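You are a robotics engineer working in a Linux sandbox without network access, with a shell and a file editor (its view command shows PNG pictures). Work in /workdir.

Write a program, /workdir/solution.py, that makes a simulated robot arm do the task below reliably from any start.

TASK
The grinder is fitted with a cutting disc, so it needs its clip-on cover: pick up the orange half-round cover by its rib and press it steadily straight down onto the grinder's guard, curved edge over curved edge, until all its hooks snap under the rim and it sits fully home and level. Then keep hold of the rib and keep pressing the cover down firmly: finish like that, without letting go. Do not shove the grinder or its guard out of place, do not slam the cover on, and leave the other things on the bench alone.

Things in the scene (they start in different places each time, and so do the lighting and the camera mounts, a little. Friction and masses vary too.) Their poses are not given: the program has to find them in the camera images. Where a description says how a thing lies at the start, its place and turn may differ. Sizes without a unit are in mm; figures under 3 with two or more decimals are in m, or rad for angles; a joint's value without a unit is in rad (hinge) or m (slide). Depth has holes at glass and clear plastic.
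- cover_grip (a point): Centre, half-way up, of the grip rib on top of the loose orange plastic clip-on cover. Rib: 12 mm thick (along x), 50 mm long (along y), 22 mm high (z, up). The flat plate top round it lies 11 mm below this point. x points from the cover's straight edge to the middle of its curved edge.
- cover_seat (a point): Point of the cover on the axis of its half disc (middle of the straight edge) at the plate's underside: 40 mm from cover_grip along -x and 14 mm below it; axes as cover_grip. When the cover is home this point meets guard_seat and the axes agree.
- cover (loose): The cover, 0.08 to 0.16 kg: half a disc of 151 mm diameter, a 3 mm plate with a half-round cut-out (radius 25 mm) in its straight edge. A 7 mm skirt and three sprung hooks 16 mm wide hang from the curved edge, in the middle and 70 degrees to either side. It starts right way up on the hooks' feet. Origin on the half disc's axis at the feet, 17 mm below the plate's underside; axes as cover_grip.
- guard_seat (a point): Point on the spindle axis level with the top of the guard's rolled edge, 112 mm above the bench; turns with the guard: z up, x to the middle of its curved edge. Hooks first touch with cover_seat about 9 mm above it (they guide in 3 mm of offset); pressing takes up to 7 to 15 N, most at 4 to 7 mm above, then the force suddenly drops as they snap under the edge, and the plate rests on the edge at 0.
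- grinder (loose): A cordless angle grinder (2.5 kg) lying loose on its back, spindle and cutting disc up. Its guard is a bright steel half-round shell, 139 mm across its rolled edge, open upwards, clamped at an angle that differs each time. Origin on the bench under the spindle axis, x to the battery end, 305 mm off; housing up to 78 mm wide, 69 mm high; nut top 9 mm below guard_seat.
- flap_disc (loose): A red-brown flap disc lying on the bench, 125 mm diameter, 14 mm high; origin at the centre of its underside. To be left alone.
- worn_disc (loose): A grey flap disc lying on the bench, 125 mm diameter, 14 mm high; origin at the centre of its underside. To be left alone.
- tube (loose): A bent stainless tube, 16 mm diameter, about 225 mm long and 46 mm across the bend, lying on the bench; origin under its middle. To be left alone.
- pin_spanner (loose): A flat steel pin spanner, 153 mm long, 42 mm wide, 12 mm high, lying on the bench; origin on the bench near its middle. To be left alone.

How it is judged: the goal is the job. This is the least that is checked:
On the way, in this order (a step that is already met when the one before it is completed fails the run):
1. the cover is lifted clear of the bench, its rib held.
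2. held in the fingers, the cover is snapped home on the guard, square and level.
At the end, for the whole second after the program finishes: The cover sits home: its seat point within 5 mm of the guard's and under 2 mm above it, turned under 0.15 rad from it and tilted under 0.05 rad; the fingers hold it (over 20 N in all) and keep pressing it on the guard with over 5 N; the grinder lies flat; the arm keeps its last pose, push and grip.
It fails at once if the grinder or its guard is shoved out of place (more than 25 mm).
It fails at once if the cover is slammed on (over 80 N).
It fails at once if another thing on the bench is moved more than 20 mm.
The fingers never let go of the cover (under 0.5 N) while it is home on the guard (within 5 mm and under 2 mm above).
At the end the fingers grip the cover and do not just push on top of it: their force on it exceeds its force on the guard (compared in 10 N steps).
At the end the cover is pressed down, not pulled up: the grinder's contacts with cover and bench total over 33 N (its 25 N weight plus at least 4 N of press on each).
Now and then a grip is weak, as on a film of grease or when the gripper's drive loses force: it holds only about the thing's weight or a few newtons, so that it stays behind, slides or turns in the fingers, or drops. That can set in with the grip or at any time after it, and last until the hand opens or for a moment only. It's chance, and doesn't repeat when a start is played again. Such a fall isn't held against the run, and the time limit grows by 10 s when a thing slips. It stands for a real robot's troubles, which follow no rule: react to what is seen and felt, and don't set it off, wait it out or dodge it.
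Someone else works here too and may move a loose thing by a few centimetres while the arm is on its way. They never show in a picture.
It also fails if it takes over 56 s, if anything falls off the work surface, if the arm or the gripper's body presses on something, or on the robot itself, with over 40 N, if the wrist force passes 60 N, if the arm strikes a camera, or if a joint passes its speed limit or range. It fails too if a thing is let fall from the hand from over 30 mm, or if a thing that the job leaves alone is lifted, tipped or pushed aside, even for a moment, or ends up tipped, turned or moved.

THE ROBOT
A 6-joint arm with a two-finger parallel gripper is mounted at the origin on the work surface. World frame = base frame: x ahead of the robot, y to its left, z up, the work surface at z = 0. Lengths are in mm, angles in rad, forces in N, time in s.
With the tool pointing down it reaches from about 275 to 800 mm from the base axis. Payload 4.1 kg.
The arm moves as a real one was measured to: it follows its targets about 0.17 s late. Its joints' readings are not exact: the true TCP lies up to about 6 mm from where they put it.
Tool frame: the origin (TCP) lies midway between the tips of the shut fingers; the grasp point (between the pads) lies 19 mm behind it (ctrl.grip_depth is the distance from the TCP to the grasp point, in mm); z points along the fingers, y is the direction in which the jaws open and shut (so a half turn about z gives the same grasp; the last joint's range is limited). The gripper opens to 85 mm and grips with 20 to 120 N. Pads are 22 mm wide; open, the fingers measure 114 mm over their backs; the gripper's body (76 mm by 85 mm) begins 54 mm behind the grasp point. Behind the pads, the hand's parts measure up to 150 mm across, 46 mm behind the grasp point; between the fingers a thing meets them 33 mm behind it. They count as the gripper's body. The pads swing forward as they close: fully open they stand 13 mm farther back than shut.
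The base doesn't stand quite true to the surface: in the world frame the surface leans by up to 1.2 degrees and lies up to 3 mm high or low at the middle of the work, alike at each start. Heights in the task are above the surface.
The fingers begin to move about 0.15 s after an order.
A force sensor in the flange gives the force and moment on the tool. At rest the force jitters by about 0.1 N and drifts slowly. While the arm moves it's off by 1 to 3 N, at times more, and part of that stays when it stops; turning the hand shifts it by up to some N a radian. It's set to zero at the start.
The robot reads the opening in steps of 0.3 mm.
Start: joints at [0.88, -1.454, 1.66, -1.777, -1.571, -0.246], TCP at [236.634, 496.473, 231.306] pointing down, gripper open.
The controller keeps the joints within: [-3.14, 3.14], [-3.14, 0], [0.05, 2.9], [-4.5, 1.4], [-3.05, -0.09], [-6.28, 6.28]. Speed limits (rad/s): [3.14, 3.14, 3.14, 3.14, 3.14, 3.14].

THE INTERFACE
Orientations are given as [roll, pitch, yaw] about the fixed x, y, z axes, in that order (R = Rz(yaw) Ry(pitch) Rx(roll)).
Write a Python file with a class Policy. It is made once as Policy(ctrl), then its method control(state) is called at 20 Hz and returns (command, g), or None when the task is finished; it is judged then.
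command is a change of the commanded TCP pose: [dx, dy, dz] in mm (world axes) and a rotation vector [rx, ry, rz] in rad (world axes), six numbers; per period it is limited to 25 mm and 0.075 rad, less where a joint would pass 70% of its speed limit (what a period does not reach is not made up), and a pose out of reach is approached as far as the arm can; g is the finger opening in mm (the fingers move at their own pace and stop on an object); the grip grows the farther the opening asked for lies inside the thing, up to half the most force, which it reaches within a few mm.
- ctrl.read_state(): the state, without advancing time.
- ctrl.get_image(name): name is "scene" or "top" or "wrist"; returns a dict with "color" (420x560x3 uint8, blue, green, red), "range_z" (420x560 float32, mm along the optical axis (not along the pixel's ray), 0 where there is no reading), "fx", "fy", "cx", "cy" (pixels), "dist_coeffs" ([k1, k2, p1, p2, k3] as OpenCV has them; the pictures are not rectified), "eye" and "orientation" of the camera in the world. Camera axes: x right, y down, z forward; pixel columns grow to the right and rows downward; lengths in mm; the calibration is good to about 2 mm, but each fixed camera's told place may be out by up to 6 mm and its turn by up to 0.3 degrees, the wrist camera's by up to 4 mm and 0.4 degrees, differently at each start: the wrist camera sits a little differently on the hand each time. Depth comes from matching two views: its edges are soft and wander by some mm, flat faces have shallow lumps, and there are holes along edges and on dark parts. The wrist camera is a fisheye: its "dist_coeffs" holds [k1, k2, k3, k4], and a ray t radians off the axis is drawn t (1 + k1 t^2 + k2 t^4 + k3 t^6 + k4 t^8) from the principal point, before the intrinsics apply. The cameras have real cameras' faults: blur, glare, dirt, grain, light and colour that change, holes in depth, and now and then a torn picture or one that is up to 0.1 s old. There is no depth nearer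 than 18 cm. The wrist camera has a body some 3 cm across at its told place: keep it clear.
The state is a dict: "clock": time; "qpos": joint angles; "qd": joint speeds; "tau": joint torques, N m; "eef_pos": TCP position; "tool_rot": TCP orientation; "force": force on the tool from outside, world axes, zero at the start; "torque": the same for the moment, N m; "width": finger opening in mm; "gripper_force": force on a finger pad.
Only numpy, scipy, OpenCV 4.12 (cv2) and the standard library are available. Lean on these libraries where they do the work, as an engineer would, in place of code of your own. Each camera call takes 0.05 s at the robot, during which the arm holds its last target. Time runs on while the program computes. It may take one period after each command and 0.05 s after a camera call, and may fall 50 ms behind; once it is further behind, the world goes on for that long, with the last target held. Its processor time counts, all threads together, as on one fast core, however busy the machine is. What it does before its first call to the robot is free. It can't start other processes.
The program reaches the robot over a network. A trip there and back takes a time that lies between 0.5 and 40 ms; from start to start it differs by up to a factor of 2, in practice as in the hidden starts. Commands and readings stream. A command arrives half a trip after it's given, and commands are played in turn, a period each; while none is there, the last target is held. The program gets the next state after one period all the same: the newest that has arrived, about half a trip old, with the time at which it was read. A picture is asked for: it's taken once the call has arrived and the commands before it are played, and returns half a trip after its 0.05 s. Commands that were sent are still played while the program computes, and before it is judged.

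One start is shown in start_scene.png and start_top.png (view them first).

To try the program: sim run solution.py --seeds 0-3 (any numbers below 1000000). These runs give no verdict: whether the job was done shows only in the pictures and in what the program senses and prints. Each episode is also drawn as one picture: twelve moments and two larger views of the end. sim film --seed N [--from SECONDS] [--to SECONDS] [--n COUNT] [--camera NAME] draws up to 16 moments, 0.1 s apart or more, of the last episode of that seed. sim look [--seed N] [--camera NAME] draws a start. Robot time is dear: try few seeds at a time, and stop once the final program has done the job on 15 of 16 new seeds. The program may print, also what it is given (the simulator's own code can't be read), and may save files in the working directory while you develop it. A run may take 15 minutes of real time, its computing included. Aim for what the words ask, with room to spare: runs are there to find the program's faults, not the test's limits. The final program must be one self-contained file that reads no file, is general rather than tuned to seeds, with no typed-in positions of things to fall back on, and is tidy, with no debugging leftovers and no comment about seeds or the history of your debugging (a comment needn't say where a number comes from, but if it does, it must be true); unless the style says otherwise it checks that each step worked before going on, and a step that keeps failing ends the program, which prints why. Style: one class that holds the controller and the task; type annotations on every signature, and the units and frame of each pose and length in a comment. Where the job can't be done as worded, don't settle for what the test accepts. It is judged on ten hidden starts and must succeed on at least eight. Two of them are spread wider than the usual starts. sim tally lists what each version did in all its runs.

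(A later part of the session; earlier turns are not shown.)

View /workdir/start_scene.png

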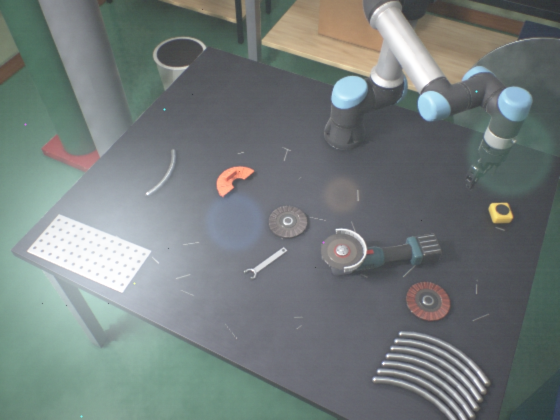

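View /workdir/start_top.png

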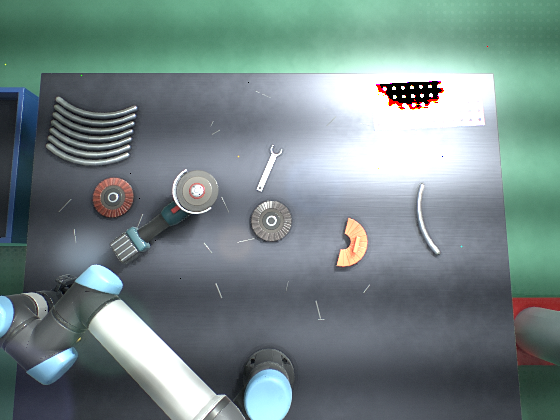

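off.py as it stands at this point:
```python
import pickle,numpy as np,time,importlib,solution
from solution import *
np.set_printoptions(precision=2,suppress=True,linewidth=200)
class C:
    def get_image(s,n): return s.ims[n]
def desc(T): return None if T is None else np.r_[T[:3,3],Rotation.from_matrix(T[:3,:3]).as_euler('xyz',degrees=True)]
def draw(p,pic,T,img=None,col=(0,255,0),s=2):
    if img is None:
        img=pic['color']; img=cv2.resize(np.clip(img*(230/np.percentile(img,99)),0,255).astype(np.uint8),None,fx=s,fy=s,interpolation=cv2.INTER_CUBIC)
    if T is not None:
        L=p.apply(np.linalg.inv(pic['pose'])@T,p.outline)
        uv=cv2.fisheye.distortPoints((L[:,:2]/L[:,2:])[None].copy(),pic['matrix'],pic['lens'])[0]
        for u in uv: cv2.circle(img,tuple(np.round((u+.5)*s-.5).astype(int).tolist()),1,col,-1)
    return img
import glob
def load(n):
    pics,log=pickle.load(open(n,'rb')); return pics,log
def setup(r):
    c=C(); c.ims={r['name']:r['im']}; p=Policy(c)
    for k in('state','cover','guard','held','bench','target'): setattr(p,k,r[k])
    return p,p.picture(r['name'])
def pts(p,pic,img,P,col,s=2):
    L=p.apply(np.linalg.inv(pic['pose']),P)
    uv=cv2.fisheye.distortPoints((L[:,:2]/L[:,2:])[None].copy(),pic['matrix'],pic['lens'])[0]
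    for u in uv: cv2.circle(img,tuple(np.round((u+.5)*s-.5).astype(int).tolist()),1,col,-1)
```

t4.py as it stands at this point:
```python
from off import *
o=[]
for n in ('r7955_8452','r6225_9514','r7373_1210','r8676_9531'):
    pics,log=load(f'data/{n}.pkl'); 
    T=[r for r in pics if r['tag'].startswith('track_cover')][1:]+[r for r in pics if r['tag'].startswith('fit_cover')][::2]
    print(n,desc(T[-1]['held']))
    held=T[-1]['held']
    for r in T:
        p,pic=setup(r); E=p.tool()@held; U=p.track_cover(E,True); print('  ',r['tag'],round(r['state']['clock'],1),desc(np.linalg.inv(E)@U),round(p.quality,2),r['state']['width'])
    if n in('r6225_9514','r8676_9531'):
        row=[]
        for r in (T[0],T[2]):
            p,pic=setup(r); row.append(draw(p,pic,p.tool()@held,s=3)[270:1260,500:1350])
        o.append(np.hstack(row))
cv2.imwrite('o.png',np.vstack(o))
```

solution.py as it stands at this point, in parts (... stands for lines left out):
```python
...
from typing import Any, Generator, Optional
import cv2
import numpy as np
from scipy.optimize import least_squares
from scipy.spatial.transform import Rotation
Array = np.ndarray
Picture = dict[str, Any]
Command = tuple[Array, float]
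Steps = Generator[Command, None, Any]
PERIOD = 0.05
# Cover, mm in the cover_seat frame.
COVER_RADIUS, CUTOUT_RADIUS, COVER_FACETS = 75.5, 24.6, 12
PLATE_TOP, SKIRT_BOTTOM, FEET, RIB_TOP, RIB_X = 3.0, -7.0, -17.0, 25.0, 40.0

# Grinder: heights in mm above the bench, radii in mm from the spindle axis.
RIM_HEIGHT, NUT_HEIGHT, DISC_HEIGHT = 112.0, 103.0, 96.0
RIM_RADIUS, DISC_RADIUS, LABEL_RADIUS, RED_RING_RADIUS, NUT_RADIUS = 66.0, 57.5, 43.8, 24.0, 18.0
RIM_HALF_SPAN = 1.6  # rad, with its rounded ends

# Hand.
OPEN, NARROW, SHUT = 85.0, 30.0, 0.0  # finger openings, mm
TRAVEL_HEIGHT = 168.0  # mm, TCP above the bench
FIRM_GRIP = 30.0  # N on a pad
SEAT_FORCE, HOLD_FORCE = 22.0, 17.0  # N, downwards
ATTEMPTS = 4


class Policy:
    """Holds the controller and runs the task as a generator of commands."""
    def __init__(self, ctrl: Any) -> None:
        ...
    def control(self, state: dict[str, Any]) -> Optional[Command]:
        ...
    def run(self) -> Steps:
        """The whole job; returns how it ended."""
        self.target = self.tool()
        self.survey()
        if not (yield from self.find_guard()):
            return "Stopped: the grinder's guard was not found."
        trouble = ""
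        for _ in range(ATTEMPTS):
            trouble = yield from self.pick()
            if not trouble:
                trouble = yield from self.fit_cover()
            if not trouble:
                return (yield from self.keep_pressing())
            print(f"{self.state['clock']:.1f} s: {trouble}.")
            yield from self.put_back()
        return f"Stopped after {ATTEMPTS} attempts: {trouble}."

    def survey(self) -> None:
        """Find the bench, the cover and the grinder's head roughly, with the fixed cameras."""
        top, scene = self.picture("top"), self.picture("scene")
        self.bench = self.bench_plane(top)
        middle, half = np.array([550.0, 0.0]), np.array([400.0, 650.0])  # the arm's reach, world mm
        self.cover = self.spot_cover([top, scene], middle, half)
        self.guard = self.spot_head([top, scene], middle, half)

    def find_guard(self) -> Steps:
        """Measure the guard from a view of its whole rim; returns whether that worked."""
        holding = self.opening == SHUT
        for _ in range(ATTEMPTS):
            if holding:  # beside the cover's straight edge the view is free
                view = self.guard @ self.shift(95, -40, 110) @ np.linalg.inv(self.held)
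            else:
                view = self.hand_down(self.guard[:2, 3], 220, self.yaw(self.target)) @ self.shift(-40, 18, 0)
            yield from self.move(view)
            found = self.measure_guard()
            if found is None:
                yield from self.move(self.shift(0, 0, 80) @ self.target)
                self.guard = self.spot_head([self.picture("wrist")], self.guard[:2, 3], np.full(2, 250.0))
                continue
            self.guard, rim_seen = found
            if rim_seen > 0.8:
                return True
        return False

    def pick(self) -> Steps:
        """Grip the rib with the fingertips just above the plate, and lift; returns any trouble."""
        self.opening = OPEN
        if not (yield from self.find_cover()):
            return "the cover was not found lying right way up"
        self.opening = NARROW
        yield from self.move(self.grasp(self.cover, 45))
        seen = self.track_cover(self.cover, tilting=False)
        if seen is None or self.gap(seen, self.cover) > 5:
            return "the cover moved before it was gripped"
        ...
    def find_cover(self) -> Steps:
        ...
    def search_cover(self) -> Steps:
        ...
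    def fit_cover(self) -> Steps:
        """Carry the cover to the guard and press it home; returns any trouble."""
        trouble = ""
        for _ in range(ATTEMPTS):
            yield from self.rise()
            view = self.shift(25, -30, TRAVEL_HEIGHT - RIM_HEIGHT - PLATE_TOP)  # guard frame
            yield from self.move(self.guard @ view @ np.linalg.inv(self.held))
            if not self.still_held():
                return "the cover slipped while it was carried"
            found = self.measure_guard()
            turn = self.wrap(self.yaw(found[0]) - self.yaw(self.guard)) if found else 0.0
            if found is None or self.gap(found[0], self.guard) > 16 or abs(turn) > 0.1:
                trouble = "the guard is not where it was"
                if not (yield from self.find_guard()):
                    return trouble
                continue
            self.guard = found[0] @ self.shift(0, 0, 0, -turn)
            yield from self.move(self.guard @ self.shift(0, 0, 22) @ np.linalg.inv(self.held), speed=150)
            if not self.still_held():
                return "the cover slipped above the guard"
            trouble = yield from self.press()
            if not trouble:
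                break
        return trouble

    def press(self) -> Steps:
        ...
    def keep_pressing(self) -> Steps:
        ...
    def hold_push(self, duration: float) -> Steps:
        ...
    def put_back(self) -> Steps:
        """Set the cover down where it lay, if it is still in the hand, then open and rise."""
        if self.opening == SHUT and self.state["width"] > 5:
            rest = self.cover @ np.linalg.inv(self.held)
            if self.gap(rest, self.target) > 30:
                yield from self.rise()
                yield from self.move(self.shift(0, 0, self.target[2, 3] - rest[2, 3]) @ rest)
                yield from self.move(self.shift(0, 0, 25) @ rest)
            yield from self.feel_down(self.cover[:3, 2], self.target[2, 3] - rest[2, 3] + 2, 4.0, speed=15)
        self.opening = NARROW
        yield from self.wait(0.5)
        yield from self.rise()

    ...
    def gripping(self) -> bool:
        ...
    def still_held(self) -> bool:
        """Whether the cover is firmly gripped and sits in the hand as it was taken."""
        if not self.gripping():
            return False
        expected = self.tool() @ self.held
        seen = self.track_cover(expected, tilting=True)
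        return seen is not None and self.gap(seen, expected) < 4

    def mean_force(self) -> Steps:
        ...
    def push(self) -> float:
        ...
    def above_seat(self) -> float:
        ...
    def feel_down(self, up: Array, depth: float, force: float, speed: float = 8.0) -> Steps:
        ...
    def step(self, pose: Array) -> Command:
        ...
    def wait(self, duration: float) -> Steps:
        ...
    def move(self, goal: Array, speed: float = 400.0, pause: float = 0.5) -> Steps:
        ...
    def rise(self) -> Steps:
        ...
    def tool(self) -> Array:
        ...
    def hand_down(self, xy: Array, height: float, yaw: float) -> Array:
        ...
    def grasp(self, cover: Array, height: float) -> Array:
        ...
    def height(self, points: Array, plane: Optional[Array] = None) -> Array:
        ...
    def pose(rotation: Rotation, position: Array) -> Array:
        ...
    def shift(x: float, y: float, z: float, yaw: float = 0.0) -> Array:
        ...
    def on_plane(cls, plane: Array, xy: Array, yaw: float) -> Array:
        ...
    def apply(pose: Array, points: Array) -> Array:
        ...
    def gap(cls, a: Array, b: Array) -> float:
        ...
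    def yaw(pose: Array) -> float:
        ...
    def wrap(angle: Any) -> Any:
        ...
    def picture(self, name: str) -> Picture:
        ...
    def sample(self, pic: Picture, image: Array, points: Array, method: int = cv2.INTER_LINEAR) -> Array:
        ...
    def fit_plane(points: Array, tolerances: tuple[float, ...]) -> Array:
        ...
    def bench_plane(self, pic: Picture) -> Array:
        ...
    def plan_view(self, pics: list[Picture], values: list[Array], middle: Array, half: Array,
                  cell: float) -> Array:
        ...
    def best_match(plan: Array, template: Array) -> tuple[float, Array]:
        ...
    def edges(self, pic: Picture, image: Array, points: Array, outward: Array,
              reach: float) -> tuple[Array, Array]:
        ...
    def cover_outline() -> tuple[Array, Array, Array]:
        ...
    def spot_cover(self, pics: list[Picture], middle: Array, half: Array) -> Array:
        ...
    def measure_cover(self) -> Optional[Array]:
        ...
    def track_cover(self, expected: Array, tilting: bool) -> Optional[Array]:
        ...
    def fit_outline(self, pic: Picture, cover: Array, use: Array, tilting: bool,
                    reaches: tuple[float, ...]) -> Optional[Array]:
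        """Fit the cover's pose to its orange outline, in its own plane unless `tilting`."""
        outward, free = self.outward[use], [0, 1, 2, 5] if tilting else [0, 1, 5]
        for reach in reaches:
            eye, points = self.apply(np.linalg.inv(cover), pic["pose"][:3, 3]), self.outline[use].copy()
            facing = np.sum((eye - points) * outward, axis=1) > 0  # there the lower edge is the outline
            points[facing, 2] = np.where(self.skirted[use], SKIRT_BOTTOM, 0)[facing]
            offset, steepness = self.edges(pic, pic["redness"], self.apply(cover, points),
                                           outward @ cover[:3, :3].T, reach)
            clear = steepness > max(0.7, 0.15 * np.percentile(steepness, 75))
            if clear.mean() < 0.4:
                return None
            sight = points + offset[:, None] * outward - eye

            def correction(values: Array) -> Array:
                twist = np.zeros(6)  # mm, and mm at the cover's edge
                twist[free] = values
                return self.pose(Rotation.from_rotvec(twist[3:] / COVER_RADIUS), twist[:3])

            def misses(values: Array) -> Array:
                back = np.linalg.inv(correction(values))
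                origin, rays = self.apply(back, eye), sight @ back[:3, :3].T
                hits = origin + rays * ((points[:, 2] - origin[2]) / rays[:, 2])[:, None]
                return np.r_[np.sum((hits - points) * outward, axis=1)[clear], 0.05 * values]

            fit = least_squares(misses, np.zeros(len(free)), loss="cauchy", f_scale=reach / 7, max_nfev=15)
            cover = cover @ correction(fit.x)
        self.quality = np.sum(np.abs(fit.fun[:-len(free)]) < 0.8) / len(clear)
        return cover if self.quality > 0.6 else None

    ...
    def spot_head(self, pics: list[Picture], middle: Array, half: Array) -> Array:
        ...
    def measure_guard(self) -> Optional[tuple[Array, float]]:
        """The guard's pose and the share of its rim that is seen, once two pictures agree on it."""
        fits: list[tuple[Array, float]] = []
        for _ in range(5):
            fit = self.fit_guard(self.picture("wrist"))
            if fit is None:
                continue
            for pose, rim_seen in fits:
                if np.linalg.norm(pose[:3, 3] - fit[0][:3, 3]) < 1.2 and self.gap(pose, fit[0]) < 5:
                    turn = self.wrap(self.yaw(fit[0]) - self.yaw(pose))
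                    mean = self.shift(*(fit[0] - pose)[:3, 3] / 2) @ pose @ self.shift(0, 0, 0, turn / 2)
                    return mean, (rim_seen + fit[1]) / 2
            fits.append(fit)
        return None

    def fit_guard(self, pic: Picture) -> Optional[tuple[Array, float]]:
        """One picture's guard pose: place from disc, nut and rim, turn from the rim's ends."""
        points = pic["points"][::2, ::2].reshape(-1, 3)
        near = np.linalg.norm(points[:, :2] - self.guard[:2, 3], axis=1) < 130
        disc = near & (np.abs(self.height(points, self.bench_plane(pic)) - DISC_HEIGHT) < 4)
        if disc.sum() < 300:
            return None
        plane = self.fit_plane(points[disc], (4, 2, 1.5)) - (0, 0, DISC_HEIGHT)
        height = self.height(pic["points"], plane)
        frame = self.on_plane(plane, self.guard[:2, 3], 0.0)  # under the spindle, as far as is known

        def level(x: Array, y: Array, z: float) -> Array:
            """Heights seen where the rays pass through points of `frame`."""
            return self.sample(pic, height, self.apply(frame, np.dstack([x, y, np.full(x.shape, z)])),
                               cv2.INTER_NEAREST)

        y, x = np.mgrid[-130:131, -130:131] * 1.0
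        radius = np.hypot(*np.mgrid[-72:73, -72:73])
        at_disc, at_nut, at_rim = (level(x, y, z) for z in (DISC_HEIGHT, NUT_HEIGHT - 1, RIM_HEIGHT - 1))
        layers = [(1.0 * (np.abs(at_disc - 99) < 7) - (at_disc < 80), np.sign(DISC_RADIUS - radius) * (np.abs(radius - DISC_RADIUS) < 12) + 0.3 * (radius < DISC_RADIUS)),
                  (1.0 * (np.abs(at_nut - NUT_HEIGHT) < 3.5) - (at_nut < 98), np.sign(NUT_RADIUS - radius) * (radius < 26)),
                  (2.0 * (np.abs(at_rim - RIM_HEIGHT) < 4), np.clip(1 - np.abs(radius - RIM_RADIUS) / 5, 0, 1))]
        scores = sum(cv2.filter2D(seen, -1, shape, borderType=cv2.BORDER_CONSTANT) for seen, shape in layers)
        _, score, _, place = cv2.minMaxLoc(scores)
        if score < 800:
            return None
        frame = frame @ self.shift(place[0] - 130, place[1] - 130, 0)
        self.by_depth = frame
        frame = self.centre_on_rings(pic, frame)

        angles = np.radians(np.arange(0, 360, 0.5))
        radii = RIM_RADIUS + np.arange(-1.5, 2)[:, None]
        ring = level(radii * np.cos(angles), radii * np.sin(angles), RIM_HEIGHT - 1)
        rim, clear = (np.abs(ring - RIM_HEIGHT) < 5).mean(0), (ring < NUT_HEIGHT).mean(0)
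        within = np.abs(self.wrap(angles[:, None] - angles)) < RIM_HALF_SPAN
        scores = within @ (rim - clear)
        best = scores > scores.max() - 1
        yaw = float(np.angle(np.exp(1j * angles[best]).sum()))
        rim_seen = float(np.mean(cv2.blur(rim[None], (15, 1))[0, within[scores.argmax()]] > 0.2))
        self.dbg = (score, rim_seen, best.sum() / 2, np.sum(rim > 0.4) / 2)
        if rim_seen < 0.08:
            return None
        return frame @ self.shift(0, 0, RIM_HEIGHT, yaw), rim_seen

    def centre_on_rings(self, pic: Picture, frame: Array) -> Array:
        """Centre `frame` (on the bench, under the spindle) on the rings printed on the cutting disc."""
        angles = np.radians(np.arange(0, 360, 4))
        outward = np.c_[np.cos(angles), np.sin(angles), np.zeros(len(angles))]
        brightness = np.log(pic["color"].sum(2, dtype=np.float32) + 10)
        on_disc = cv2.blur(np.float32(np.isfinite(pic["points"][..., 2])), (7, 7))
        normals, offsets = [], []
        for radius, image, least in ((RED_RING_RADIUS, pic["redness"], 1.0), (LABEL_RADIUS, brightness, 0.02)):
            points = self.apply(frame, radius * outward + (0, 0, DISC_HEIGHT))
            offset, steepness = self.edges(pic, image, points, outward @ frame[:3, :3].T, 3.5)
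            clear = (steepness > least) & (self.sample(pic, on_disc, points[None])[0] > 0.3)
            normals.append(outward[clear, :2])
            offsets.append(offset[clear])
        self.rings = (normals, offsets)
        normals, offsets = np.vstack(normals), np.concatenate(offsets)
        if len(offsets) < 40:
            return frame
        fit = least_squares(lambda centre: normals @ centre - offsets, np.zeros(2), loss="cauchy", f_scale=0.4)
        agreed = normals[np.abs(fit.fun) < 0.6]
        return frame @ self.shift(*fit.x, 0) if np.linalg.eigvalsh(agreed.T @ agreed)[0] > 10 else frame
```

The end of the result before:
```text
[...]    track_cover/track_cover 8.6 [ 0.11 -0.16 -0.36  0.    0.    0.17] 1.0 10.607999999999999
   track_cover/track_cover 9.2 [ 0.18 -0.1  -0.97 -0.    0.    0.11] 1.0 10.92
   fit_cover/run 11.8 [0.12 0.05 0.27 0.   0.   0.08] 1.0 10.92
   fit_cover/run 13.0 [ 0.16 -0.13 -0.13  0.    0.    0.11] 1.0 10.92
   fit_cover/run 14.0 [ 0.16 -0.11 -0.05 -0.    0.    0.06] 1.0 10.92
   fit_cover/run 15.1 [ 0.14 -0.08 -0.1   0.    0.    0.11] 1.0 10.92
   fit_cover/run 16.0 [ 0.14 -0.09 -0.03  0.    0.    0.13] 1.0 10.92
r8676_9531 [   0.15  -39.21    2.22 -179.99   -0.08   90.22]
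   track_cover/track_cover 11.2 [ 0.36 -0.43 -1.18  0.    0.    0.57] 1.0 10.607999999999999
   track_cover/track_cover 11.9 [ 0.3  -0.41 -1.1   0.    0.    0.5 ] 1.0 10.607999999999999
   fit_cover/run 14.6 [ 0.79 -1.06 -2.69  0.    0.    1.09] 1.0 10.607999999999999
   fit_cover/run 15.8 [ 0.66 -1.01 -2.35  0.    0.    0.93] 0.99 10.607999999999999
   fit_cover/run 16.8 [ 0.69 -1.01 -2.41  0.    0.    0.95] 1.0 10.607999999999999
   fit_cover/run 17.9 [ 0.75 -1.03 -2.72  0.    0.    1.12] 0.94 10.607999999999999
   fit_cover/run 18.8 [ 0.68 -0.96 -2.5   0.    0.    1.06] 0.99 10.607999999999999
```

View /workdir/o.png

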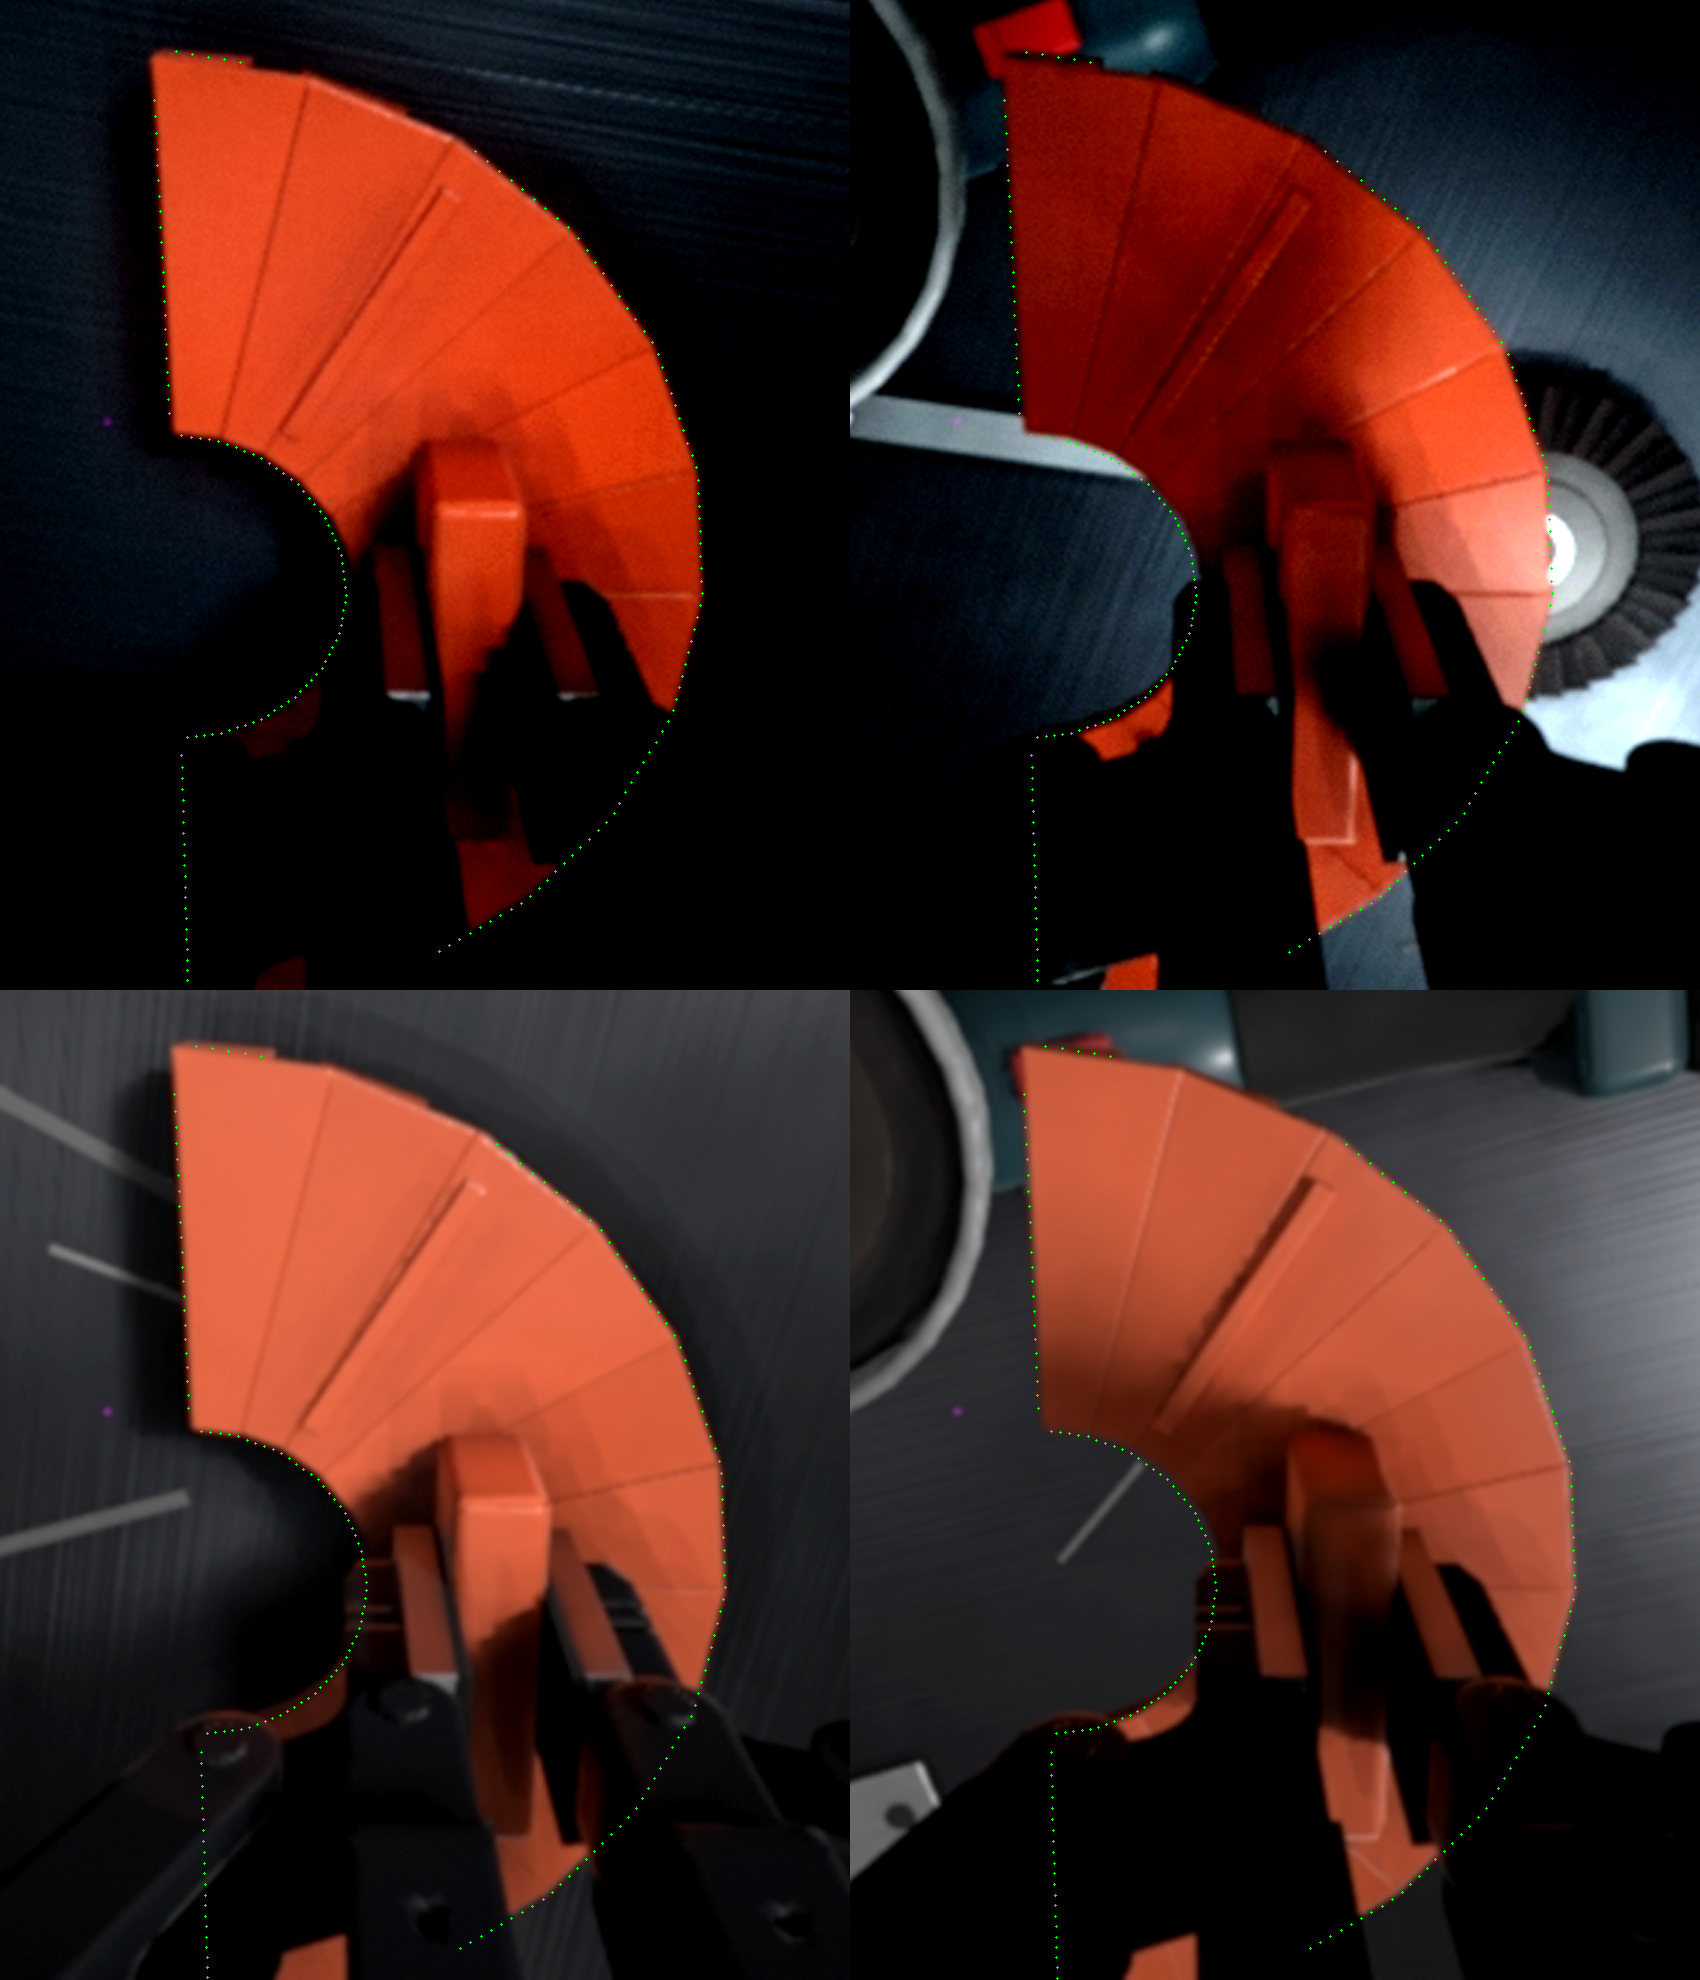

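```bash
cd /workdir; python3 - <<'E'
s=open('solution.py').read()
s=s.replace("[0, 1, 2, 5] if tilting else [0, 1, 5]","[1, 2] if tilting else [0, 1, 5]")
a=s.index("        y, x = np.mgrid[-130:131"); b=s.index("    def centre_on_rings")
s=s[:a]+'''        # Depth has shadows beside raised things, so only the things' own edges are matched.
        y, x = np.mgrid[-130:131, -130:131] * 1.0
        radius = np.hypot(*np.mgrid[-76:77, -76:77])
        scores = np.zeros(x.shape)
        for z, low, high, steps in ((DISC_HEIGHT, -4, 10, ((DISC_RADIUS, 1),)),
                                    (NUT_HEIGHT - 1, -2.5, 4, ((NUT_RADIUS, 1),)),
                                    (RIM_HEIGHT - 2, -3, 6, ((RIM_RADIUS + 3, 1), (RIM_RADIUS - 3, -1)))):
            above = level(x, y, z) - z
            found = cv2.morphologyEx(np.float32((above > low) & (above < high)), cv2.MORPH_CLOSE, np.ones((3, 3)))
            template = sum(sign * (r - radius) * np.exp(-(r - radius) ** 2 / 4.5) for r, sign in steps)
            scores += cv2.filter2D(found, -1, template, borderType=cv2.BORDER_CONSTANT)
        _, score, _, (column, row) = cv2.minMaxLoc(scores[2:-2, 2:-2])
        if score < 200:
            return None
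        peak = np.maximum(scores[row:row + 5, column:column + 5] - 0.7 * score, 0)
        frame = frame @ self.shift(*(np.average(v[row:row + 5, column:column + 5], weights=peak) for v in (x, y)), 0)
        self.by_depth = frame
        frame = self.centre_on_rings(pic, frame)

        angles = np.radians(np.arange(0, 360, 0.5))
        radii = RIM_RADIUS + np.arange(-1.5, 2)[:, None]
        ring = level(radii * np.cos(angles), radii * np.sin(angles), RIM_HEIGHT - 2)
        rim = angles[(np.abs(ring - RIM_HEIGHT) < 5).mean(0) >= 0.5]
        if len(rim) < 30:
            return None
        gaps = np.diff(rim, append=rim[0] + 2 * np.pi)
        yaw = rim[gaps.argmax()] + gaps.max() / 2 + np.pi  # opposite the middle of the open side
        self.dbg = (score, np.degrees(2 * np.pi - gaps.max()), len(rim) / 2)
        return frame @ self.shift(0, 0, RIM_HEIGHT, yaw), 2 * np.pi - gaps.max()

'''+s[b:]
open('solution.py','w').write(s)
E
cat > t5.py <<'E'
from off import *
import sys
for n in sys.argv[1:]:
    pics,log=load(f'data/{n}.pkl'); print(n)
    for r in pics:
        if not(r['tag'].startswith('fit_cover') or r['tag'].startswith('measure_guard')): continue
        p,pic=setup(r); t=time.process_time(); f=p.fit_guard(pic); dt=time.process_time()-t
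        if f is None: print('  none'); continue
        G=np.linalg.inv(pics[-1]['guard']); s=''
        for nn,o in zip(*p.rings):
            if len(o)>10:
                g=least_squares(lambda c:nn@c[:2]+c[2]-o,np.zeros(3),loss='cauchy',f_scale=.4); s+=f' ring {len(o)}/{(abs(g.fun)<.5).sum()} dr={g.x[2]:.2f}'
        print('  ',(G@p.tool()@p.held)[:3,3].round(),desc(G@f[0])[[0,1,2,5]],'depth',desc(G@p.by_depth)[:2],np.array(p.dbg),s,round(dt,2))
E
python3 t5.py r7955_8452 r6225_9514 r7373_1210 r8676_9531; python3 t4.py
```

```text
r7955_8452
   [  6. -40. 114.] [ 0.    0.02  0.04 -3.63] depth [0.13 0.4 ] [889.22 193.   185.5 ]  ring 90/90 dr=-0.02 ring 90/90 dr=0.04 0.09
   [  6. -40. 114.] [ 0.01  0.01  0.02 -3.38] depth [0.19 0.41] [812.42 192.5  152.  ]  ring 90/90 dr=-0.01 ring 90/90 dr=0.04 0.08
   [  6. -40. 114.] [-0.01 -0.01 -0.02 -3.38] depth [0.25 0.52] [915.37 192.5  183.5 ]  ring 90/90 dr=0.00 ring 90/90 dr=0.04 0.08
   [ 95. -40. 110.] [ 0.31  0.26  0.65 -3.13] depth [1.78 0.23] [635.09 193.   114.  ]  ring 90/90 dr=0.03 ring 69/69 dr=0.16 0.07
   [ 95. -40. 110.] [ 0.31  0.26  0.68 -3.13] depth [1.96 0.5 ] [615.17 193.   106.5 ]  ring 90/90 dr=0.03 ring 69/69 dr=0.15 0.08
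   [ 25. -30.  53.] [ 0.83  0.69  0.16 -3.38] depth [0.98 0.69] [438.83 192.5  100.  ]  ring 31/31 dr=-0.07 ring 54/54 dr=0.11 0.07
   [ 25. -30.  53.] [ 0.85  0.73  0.2  -3.13] depth [0.95 0.67] [425.19 193.   100.5 ]  ring 31/31 dr=-0.07 ring 55/54 dr=0.10 0.07
   [ -0. -45.  60.] [ 0.74  0.75  0.   -3.38] depth [1.05 0.63] [408.87 192.5  102.5 ]  ring 45/44 dr=-0.10 0.08
   [ -0. -45.  60.] [ 0.75  0.8   0.04 -3.38] depth [1.16 0.51] [412.84 192.5  106.  ]  ring 45/44 dr=-0.10 0.08
  none
  none
  none
  none
r6225_9514
   [ 24.  40. 104.] [-0.    0.    0.   -0.02] depth [ 0.23 -0.39] [982.17 191.5  190.  ]  ring 90/89 dr=0.10 ring 85/85 dr=0.04 0.08
   [ 24.  40. 104.] [ 0.   -0.02 -0.    0.23] depth [ 0.44 -0.56] [1032.54  192.    190.5 ]  ring 87/85 dr=0.14 ring 88/88 dr=0.07 0.07
   [ 95. -40. 110.] [-3.9  -0.17  0.51  0.72] depth [-3.27  0.29] [671.29 194.   104.  ]  ring 88/84 dr=0.10 ring 54/32 dr=-0.57 0.08
   [ 95. -40. 110.] [-3.89 -0.22  0.5   2.97] depth [-3.24  0.21] [618.84 188.5  100.5 ]  ring 86/80 dr=0.06 ring 56/36 dr=-0.38 0.07
   [ 25. -30.  53.] [-3.77  0.16  0.36  0.97] depth [-4.16  0.15] [393.91 192.5   82.5 ]  ring 35/35 dr=-0.06 ring 36/31 dr=-0.91 0.07
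   [ 25. -30.  53.] [-3.74  0.09  0.33  0.72] depth [-4.96  0.25] [429.39 193.    92.5 ]  ring 34/33 dr=0.27 ring 37/36 dr=-0.36 0.07
   [  0. -45.  60.] [-6.33  2.69  0.29  0.22] depth [-7.14  2.44] [396.58 184.    86.5 ]  ring 13/11 dr=16.99 ring 12/12 dr=-2.15 0.06
   [  0. -45.  60.] [-3.21  0.5   0.3   0.47] depth [-4.    0.25] [417.65 194.5  102.5 ]  ring 11/10 dr=-0.66 0.06
  none
  none
  none
  none
r7373_1210
   [-11. -32. 106.] [ 0.   -0.02  0.01 -3.88] depth [0.77 0.44] [935.1 192.5 193. ]  ring 90/90 dr=0.13 ring 90/90 dr=0.25 0.08
   [-11. -32. 106.] [-0.01  0.01 -0.01 -4.13] depth [0.7  0.45] [929.65 193.   193.5 ]  ring 90/90 dr=0.12 ring 90/90 dr=0.26 0.09
   [ 95. -40. 110.] [ 2.25  1.32 -0.27 -4.63] depth [3.84 1.87] [658.82 193.   112.  ]  ring 90/90 dr=0.13 ring 68/68 dr=0.26 0.07
   [ 95. -40. 110.] [ 2.22  1.31 -0.25 -4.38] depth [4.1  1.77] [645.61 193.5  112.5 ]  ring 90/90 dr=0.14 ring 68/68 dr=0.26 0.09
   [ 25. -30.  53.] [ 2.36  0.9   0.09 -4.38] depth [3.28 1.39] [435.51 193.5  101.  ]  ring 28/28 dr=-0.05 ring 52/51 dr=0.37 0.08
   [ 25. -30.  53.] [ 2.38  0.95  0.1  -4.38] depth [3.41 1.29] [435.83 193.5  100.  ]  ring 28/28 dr=0.04 ring 52/50 dr=0.43 0.07
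   [ -0. -45.  60.] [ 2.84  1.39  0.15 -4.13] depth [3.49 1.46] [396.94 193.   106.  ]  ring 42/42 dr=0.35 0.08
   [ -0. -45.  60.] [ 2.83  1.38  0.11 -4.38] depth [3.54 1.66] [390.72 193.5  106.  ]  ring 42/42 dr=0.35 0.07
  none
  none
  none
  none
r8676_9531
   [-40. -11. 111.] [ 0.03  0.01  0.01 -3.37] depth [0.44 0.3 ] [1009.73  193.    193.5 ]  ring 90/90 dr=-0.03 ring 90/90 dr=0.06 0.08
   [-40. -11. 111.] [-0.02 -0.03 -0.01 -3.62] depth [0.63 0.32] [1014.4  192.5  193. ]  ring 90/90 dr=-0.01 ring 90/90 dr=0.08 0.08
   [ 95. -40. 110.] [-0.06  1.92  0.79 -3.63] depth [1.15 1.42] [682.93 192.5  114.  ]  ring 90/90 dr=-0.07 ring 70/70 dr=0.11 0.07
   [ 95. -40. 110.] [-0.06  1.89  0.74 -3.88] depth [0.68 1.56] [670.97 193.   114.5 ]  ring 88/88 dr=-0.04 ring 69/68 dr=0.08 0.07
   [ 25. -30.  53.] [ 0.25  2.07  0.34 -3.63] depth [-0.8   1.89] [445.49 193.5  101.5 ]  ring 33/33 dr=-0.18 ring 55/53 dr=0.06 0.07
   [ 25. -30.  53.] [ 0.25  2.06  0.36 -3.88] depth [-0.54  1.87] [421.64 193.   101.5 ]  ring 31/31 dr=-0.07 ring 51/49 dr=0.06 0.07
   [  0. -45.  60.] [ 0.23  2.09  0.14 -3.63] depth [0.03 2.18] [431.19 193.5  108.  ]  ring 14/11 dr=17.29 ring 46/45 dr=0.17 0.08
   [  0. -45.  60.] [ 0.24  2.14  0.23 -3.63] depth [0.25 1.44] [394.83 193.5  107.  ]  ring 13/12 dr=21.73 ring 47/46 dr=0.11 0.07
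  none
  none
  none
  none
r7955_8452 [  -0.03  -37.95    2.85 -179.97    0.     89.85]
   track_cover/track_cover 10.2 [ 0.   -0.01 -0.19 -0.    0.   -0.  ] 1.0 10.607999999999999
   track_cover/track_cover 10.9 [-0.   -0.01 -0.13  0.    0.   -0.  ] 1.0 10.607999999999999
   fit_cover/run 14.1 [ 0.   -0.23 -0.6   0.    0.    0.  ] 1.0 10.607999999999999
   fit_cover/run 15.3 [ 0.   -0.21 -0.64 -0.    0.    0.  ] 1.0 10.607999999999999
   fit_cover/run 16.3 [-0.   -0.09 -0.42  0.    0.   -0.  ] 0.93 10.607999999999999
   fit_cover/run 17.3 [ 0.   -0.17 -0.62  0.    0.    0.  ] 0.99 10.607999999999999
   fit_cover/run 18.3 [ 0.   -0.06 -0.58  0.    0.    0.  ] 1.0 10.607999999999999
r6225_9514 [   0.58  -42.14    3.21 -179.95   -0.02   90.51]
   track_cover/track_cover 11.3 [ 0.   -0.08 -0.45  0.    0.    0.  ] 0.99 10.607999999999999
   track_cover/track_cover 11.9 [ 0.   -0.07 -0.45  0.    0.    0.  ] 1.0 10.607999999999999
   fit_cover/run 15.2 [ 0.   -0.07 -0.98  0.    0.   -0.  ] 0.94 10.607999999999999
   fit_cover/run 16.4 [-0.   -0.19 -1.21  0.    0.   -0.  ] 0.93 10.607999999999999
   fit_cover/run 17.4 [ 0.   -0.12 -1.24  0.    0.   -0.  ] 0.93 10.607999999999999
   fit_cover/run 18.4 [ 0.   -0.22 -1.17 -0.    0.   -0.  ] 0.93 10.607999999999999
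   fit_cover/run 19.4 [-0.   -0.14 -1.01  0.    0.   -0.  ] 0.93 10.607999999999999
r7373_1210 [   0.22  -38.51    5.37 -179.96   -0.04   90.16]
   track_cover/track_cover 8.6 [ 0.   -0.03 -0.14  0.    0.    0.  ] 1.0 10.607999999999999
   track_cover/track_cover 9.2 [ 0.    0.07 -0.76  0.    0.   -0.  ] 1.0 10.92
   fit_cover/run 11.8 [ 0.    0.18  0.42 -0.    0.   -0.  ] 1.0 10.92
   fit_cover/run 13.0 [ 0.    0.03  0.05  0.    0.   -0.  ] 1.0 10.92
   fit_cover/run 14.0 [ 0.    0.04  0.11 -0.    0.   -0.  ] 1.0 10.92
   fit_cover/run 15.1 [-0.    0.06  0.05  0.    0.    0.  ] 1.0 10.92
   fit_cover/run 16.0 [0.   0.04 0.13 0.   0.   0.  ] 1.0 10.92
r8676_9531 [   0.15  -39.21    2.22 -179.99   -0.08   90.22]
   track_cover/track_cover 11.2 [ 0.   -0.02 -0.32  0.    0.   -0.  ] 1.0 10.607999999999999
   track_cover/track_cover 11.9 [ 0.   -0.07 -0.37  0.    0.   -0.  ] 1.0 10.607999999999999
   fit_cover/run 14.6 [ 0.   -0.06 -0.93  0.    0.   -0.  ] 0.95 10.607999999999999
   fit_cover/run 15.8 [-0.   -0.13 -0.89  0.    0.   -0.  ] 0.89 10.607999999999999
   fit_cover/run 16.8 [ 0.   -0.17 -0.86  0.    0.   -0.  ] 0.94 10.607999999999999
   fit_cover/run 17.9 [ 0.   -0.18 -0.9   0.    0.    0.  ] 0.88 10.607999999999999
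   fit_cover/run 18.8 [ 0.   -0.13 -0.88  0.    0.   -0.  ] 0.95 10.607999999999999
```

```bash
cd /workdir; python3 - <<'E'
s=open('solution.py').read()
def between(a,b,new):
    global s
    i=s.index(a); j=s.index(b,i); s=s[:i]+new+s[j:]
s=s.replace("RIM_HALF_SPAN = 1.6  # rad, with its rounded ends","RIM_SPAN = 3.37  # rad, with the rim's rounded ends")
s=s.replace("FIRM_GRIP = 30.0","FIRM_GRIP = 40.0")
between("    def find_guard","    def pick",'''    def find_guard(self) -> Steps:
        """Measure the guard from a view that shows both ends of its rim; returns whether that worked."""
        for _ in range(ATTEMPTS):
            yield from self.rise()
            if self.opening == SHUT:  # with the cover a little aside, the camera sees past it
                view = self.guard @ self.shift(28, -30, 54) @ np.linalg.inv(self.held)
            else:
                view = self.hand_down(self.guard[:2, 3], 220, self.yaw(self.target)) @ self.shift(-40, 18, 0)
            yield from self.move(view)
            found = self.measure_guard()
            if found is None:
                yield from self.move(self.shift(0, 0, 90) @ self.target @ self.shift(-30, 50, 0))
                self.guard = self.spot_head([self.picture("wrist")], self.guard[:2, 3], np.full(2, 200.0))
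                continue
            guard, span = found
            whole = abs(span - RIM_SPAN) < 0.1
            if whole and (self.opening != SHUT or self.gap(guard, self.guard) < 18):
                self.guard = guard
                return True
            turn = 0.0 if whole else self.wrap(self.yaw(self.guard) - self.yaw(guard))
            self.guard = guard @ self.shift(0, 0, 0, turn if whole or abs(turn) < 0.3 else 0.0)
        return False

''')
between("            yield from self.rise()\n            view = self.shift(25","            yield from self.move(self.guard @ self.shift(0, 0, 22)",'''            if not (yield from self.find_guard()):
                return "the guard was not found again"
            if not self.still_held():
                return "the cover slipped while it was carried"
''')
s=s.replace("self.gap(seen, expected) < 4","self.gap(seen, expected) < 3")
s=s.replace("""            for pose, rim_seen in fits:""","""            for pose, span in fits:""").replace("(rim_seen + fit[1]) / 2","(span + fit[1]) / 2")
open('solution.py','w').write(s)
E
cat solution.py wrap.txt > dev.py; sim run dev.py --seeds 0-3 | tee run.log
cat > t6.py <<'E'
from off import *
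import sys
W=900;rows=[]
for n in sys.argv[1:]:
    pics,log=load(f'data/{n}.pkl'); L=[l for l in log if l['phase'] and l['zero'] is not None]
    p,_=setup(pics[-1]); D=[]
    for l in L:
        p.state=l['st'];p.guard=l['guard'];p.held=l['held']
        D.append([l['st']['clock'],p.above_seat(),(np.linalg.inv(p.guard)@l['target']@p.held)[2,3],*(p.guard[:3,:3].T@(l['st']['force']-l['zero'])),l['st']['gripper_force']/3,*(p.guard[:3,:3].T@(l['st']['torque']-L[0]['st']['torque']))[:2]*10])
    D=np.array(D); img=np.full((420,W,3),255,np.uint8); t=(D[:,0]-D[0,0])/(D[-1,0]-D[0,0])*W
    for v in range(-10,32,5): cv2.line(img,(0,310-v*10),(W,310-v*10),(200,)*3 if v else (0,0,0)); cv2.putText(img,str(v),(0,308-v*10),0,.4,(0,0,0))
    for k,c in zip(range(1,7),[(0,0,0),(150,150,150),(0,0,255),(0,160,0),(255,0,0),(200,0,200)]): cv2.polylines(img,[np.c_[t,310-D[:,k]*10].astype(np.int32)],0,c,1,cv2.LINE_AA)
    cv2.putText(img,f'{n} {D[-1,0]-D[0,0]:.1f}s',(300,15),0,.5,(0,0,0))
    rows.append(np.hstack([img,draw(p,p.picture('wrist'),None,s=1)]))
cv2.imwrite('o.png',np.vstack(rows))
E
python3 t6.py $(grep saved run.log | awk '{print $2}')
```

View /workdir/o.png

```text
seed 0: ran (22.06 s, 0.15 s of it while the program computed)
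  peaks (forces smoothed over 0.04 s; joint_speed as a share of its limit): {'wrist_N': 29.71, 'joint_speed': 0.59}
  printed:
    [2.5] guard ([511.9, 179.1, 116.6, -0.1, 0.5, -8.4], np.float64(3.36))
    [5.4] cover [508.2, -307.2, 23.6, 0.2, 1.0, 90.2]
    [6.6] track [0.7, -0.1, -0.0, 0.0, 0.0, -0.3] 0
    [10.1] track [2.1, -0.3, 0.0, 0.0, 0.0, 0.1] 61
    [10.8] track [-0.0, -0.1, -1.0, -0.0, 0.0, 0.0] 60
    [14.1] guard ([512.7, 179.6, 116.8, -0.3, 0.5, -8.4], np.float64(3.37))
    [14.1] track [0.0, -0.1, -0.3, 0.0, 0.0, -0.0] 60
    [15.3] track [0.0, -0.1, -0.6, 0.0, 0.0, -0.0] 60
    [19.2] pressed  0.15 [-13.1  -4.1  27.3]
    Done: the cover is home and pressed down.
    [20.7] end 0.34 [-8.6 -2.4 17.6] grip 63 held [-0.1, -38.0, 2.8]
    saved r7955_8452
seed 1: ran (23.32 s, 0.12 s of it while the program computed)
  peaks (forces smoothed over 0.04 s; joint_speed as a share of its limit): {'wrist_N': 28.41, 'joint_speed': 0.56}
  printed:
    [3.5] guard ([704.4, -45.7, 115.4, 0.2, -0.5, -159.9], np.float64(3.34))
    [6.6] cover [439.4, 252.0, 21.5, -0.0, 0.2, 99.9]
    [7.8] track [0.1, 0.3, 0.0, 0.0, 0.0, -0.2] 0
    [11.2] track [-2.0, 0.3, 0.0, 0.0, 0.0, -0.5] 61
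    [11.9] track [0.0, -0.1, -0.4, -0.0, 0.0, 0.0] 60
    [15.2] guard ([708.1, -44.6, 115.8, 0.0, -0.1, -159.2], np.float64(3.36))
    [15.2] track [-0.0, -0.2, -1.3, 0.0, 0.0, -0.0] 60
    [16.4] track [0.0, -0.2, -1.1, 0.0, 0.0, 0.0] 60
    [20.5] pressed  0.22 [12.1 -6.4 25.5]
    Done: the cover is home and pressed down.
    [22.0] end 0.33 [ 8.6 -4.4 18.2] grip 63 held [0.6, -42.1, 3.2]
    saved r6225_9514
seed 2: ran (19.62 s, 0.14 s of it while the program computed)
  peaks (forces smoothed over 0.04 s; joint_speed as a share of its limit): {'wrist_N': 32.06, 'joint_speed': 0.54}; upsets: ['cover was moved 19 mm at 3.6 s']
  printed:
    [2.5] guard ([455.1, 143.3, 114.0, -0.2, 0.2, 27.1], np.float64(3.36))
    [4.2] cover [560.6, -154.1, 19.4, -0.2, 0.2, 25.3]
    [5.4] track [-0.5, 0.1, 0.0, 0.0, 0.0, 0.4] 0
    [8.6] track [1.7, 0.1, -0.0, -0.0, 0.0, -0.2] 61
    [9.2] track [0.0, -0.0, -0.8, 0.0, 0.0, -0.0] 60
    [11.7] guard ([456.5, 145.3, 114.1, -0.1, 0.1, 26.9], np.float64(3.36))
    [11.7] track [0.0, 0.0, 0.0, 0.0, 0.0, 0.0] 60
    [12.9] track [0.0, 0.0, 0.2, 0.0, 0.0, -0.0] 60
    [16.8] pressed  -0.11 [-13.7   5.2  29.6]
    Done: the cover is home and pressed down.
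    [18.2] end 0.09 [-8.   3.2 17.6] grip 63 held [0.2, -38.5, 5.4]
    saved r7373_1210
seed 3: ran (23.89 s, 0.12 s of it while the program computed)
  peaks (forces smoothed over 0.04 s; joint_speed as a share of its limit): {'wrist_N': 26.99, 'joint_speed': 0.54}; upsets: ['cover was moved 25 mm at 1.7 s']
  printed:
    [4.0] guard ([510.1, -291.9, 118.4, 0.4, 0.6, 71.8], np.float64(3.36))
    [6.4] cover [542.4, 145.3, 22.2, -0.3, 0.5, 9.1]
    [7.3] cover [542.4, 145.3, 22.3, -0.2, 0.4, 9.1]
    [8.6] track [0.5, 0.1, -0.0, -0.0, 0.0, -0.1] 0
    [12.1] track [1.1, 0.3, 0.0, 0.0, 0.0, -0.3] 61
    [12.8] track [0.0, 0.0, -1.1, -0.0, 0.0, -0.0] 60
    [15.7] guard ([508.3, -291.1, 118.8, -0.1, 0.8, 70.9], np.float64(3.37))
    [15.7] track [0.0, -0.2, -0.9, 0.0, 0.0, -0.0] 60
    [16.9] track [0.0, -0.1, -0.9, -0.0, 0.0, 0.0] 60
    [21.0] pressed  0.15 [ 3.8 11.1 26.1]
    Done: the cover is home and pressed down.
    [22.5] end 0.28 [ 2.1  7.3 18.1] grip 63 held [0.3, -39.3, 2.1]
    saved r8676_9531
seed 0 drawn, picture: /workdir/pics/film_19_0.png
seed 1 drawn, picture: /workdir/pics/film_19_1.png
seed 2 drawn, picture: /workdir/pics/film_19_2.png
seed 3 drawn, picture: /workdir/pics/film_19_3.png
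4 run
```

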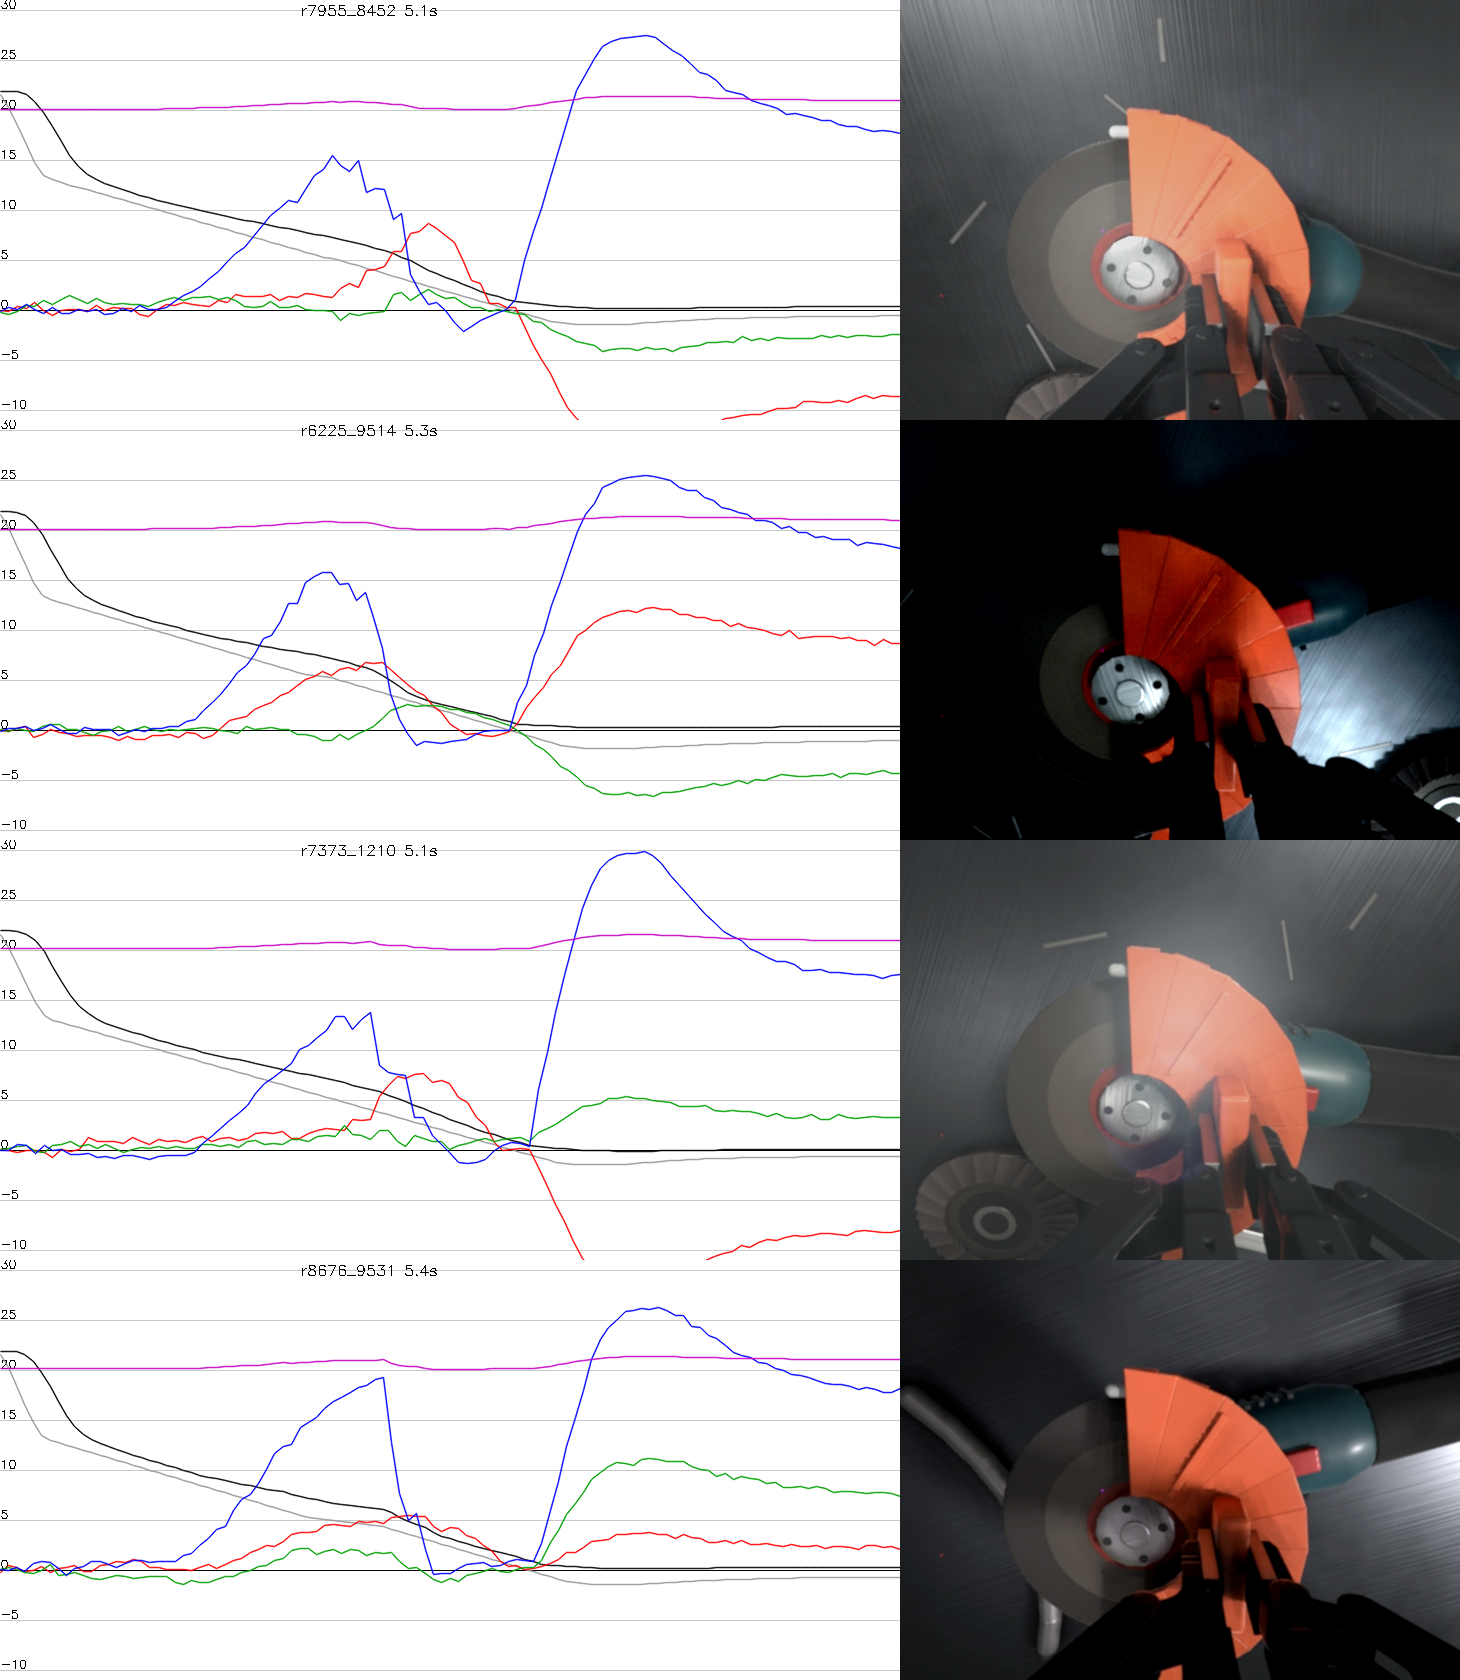

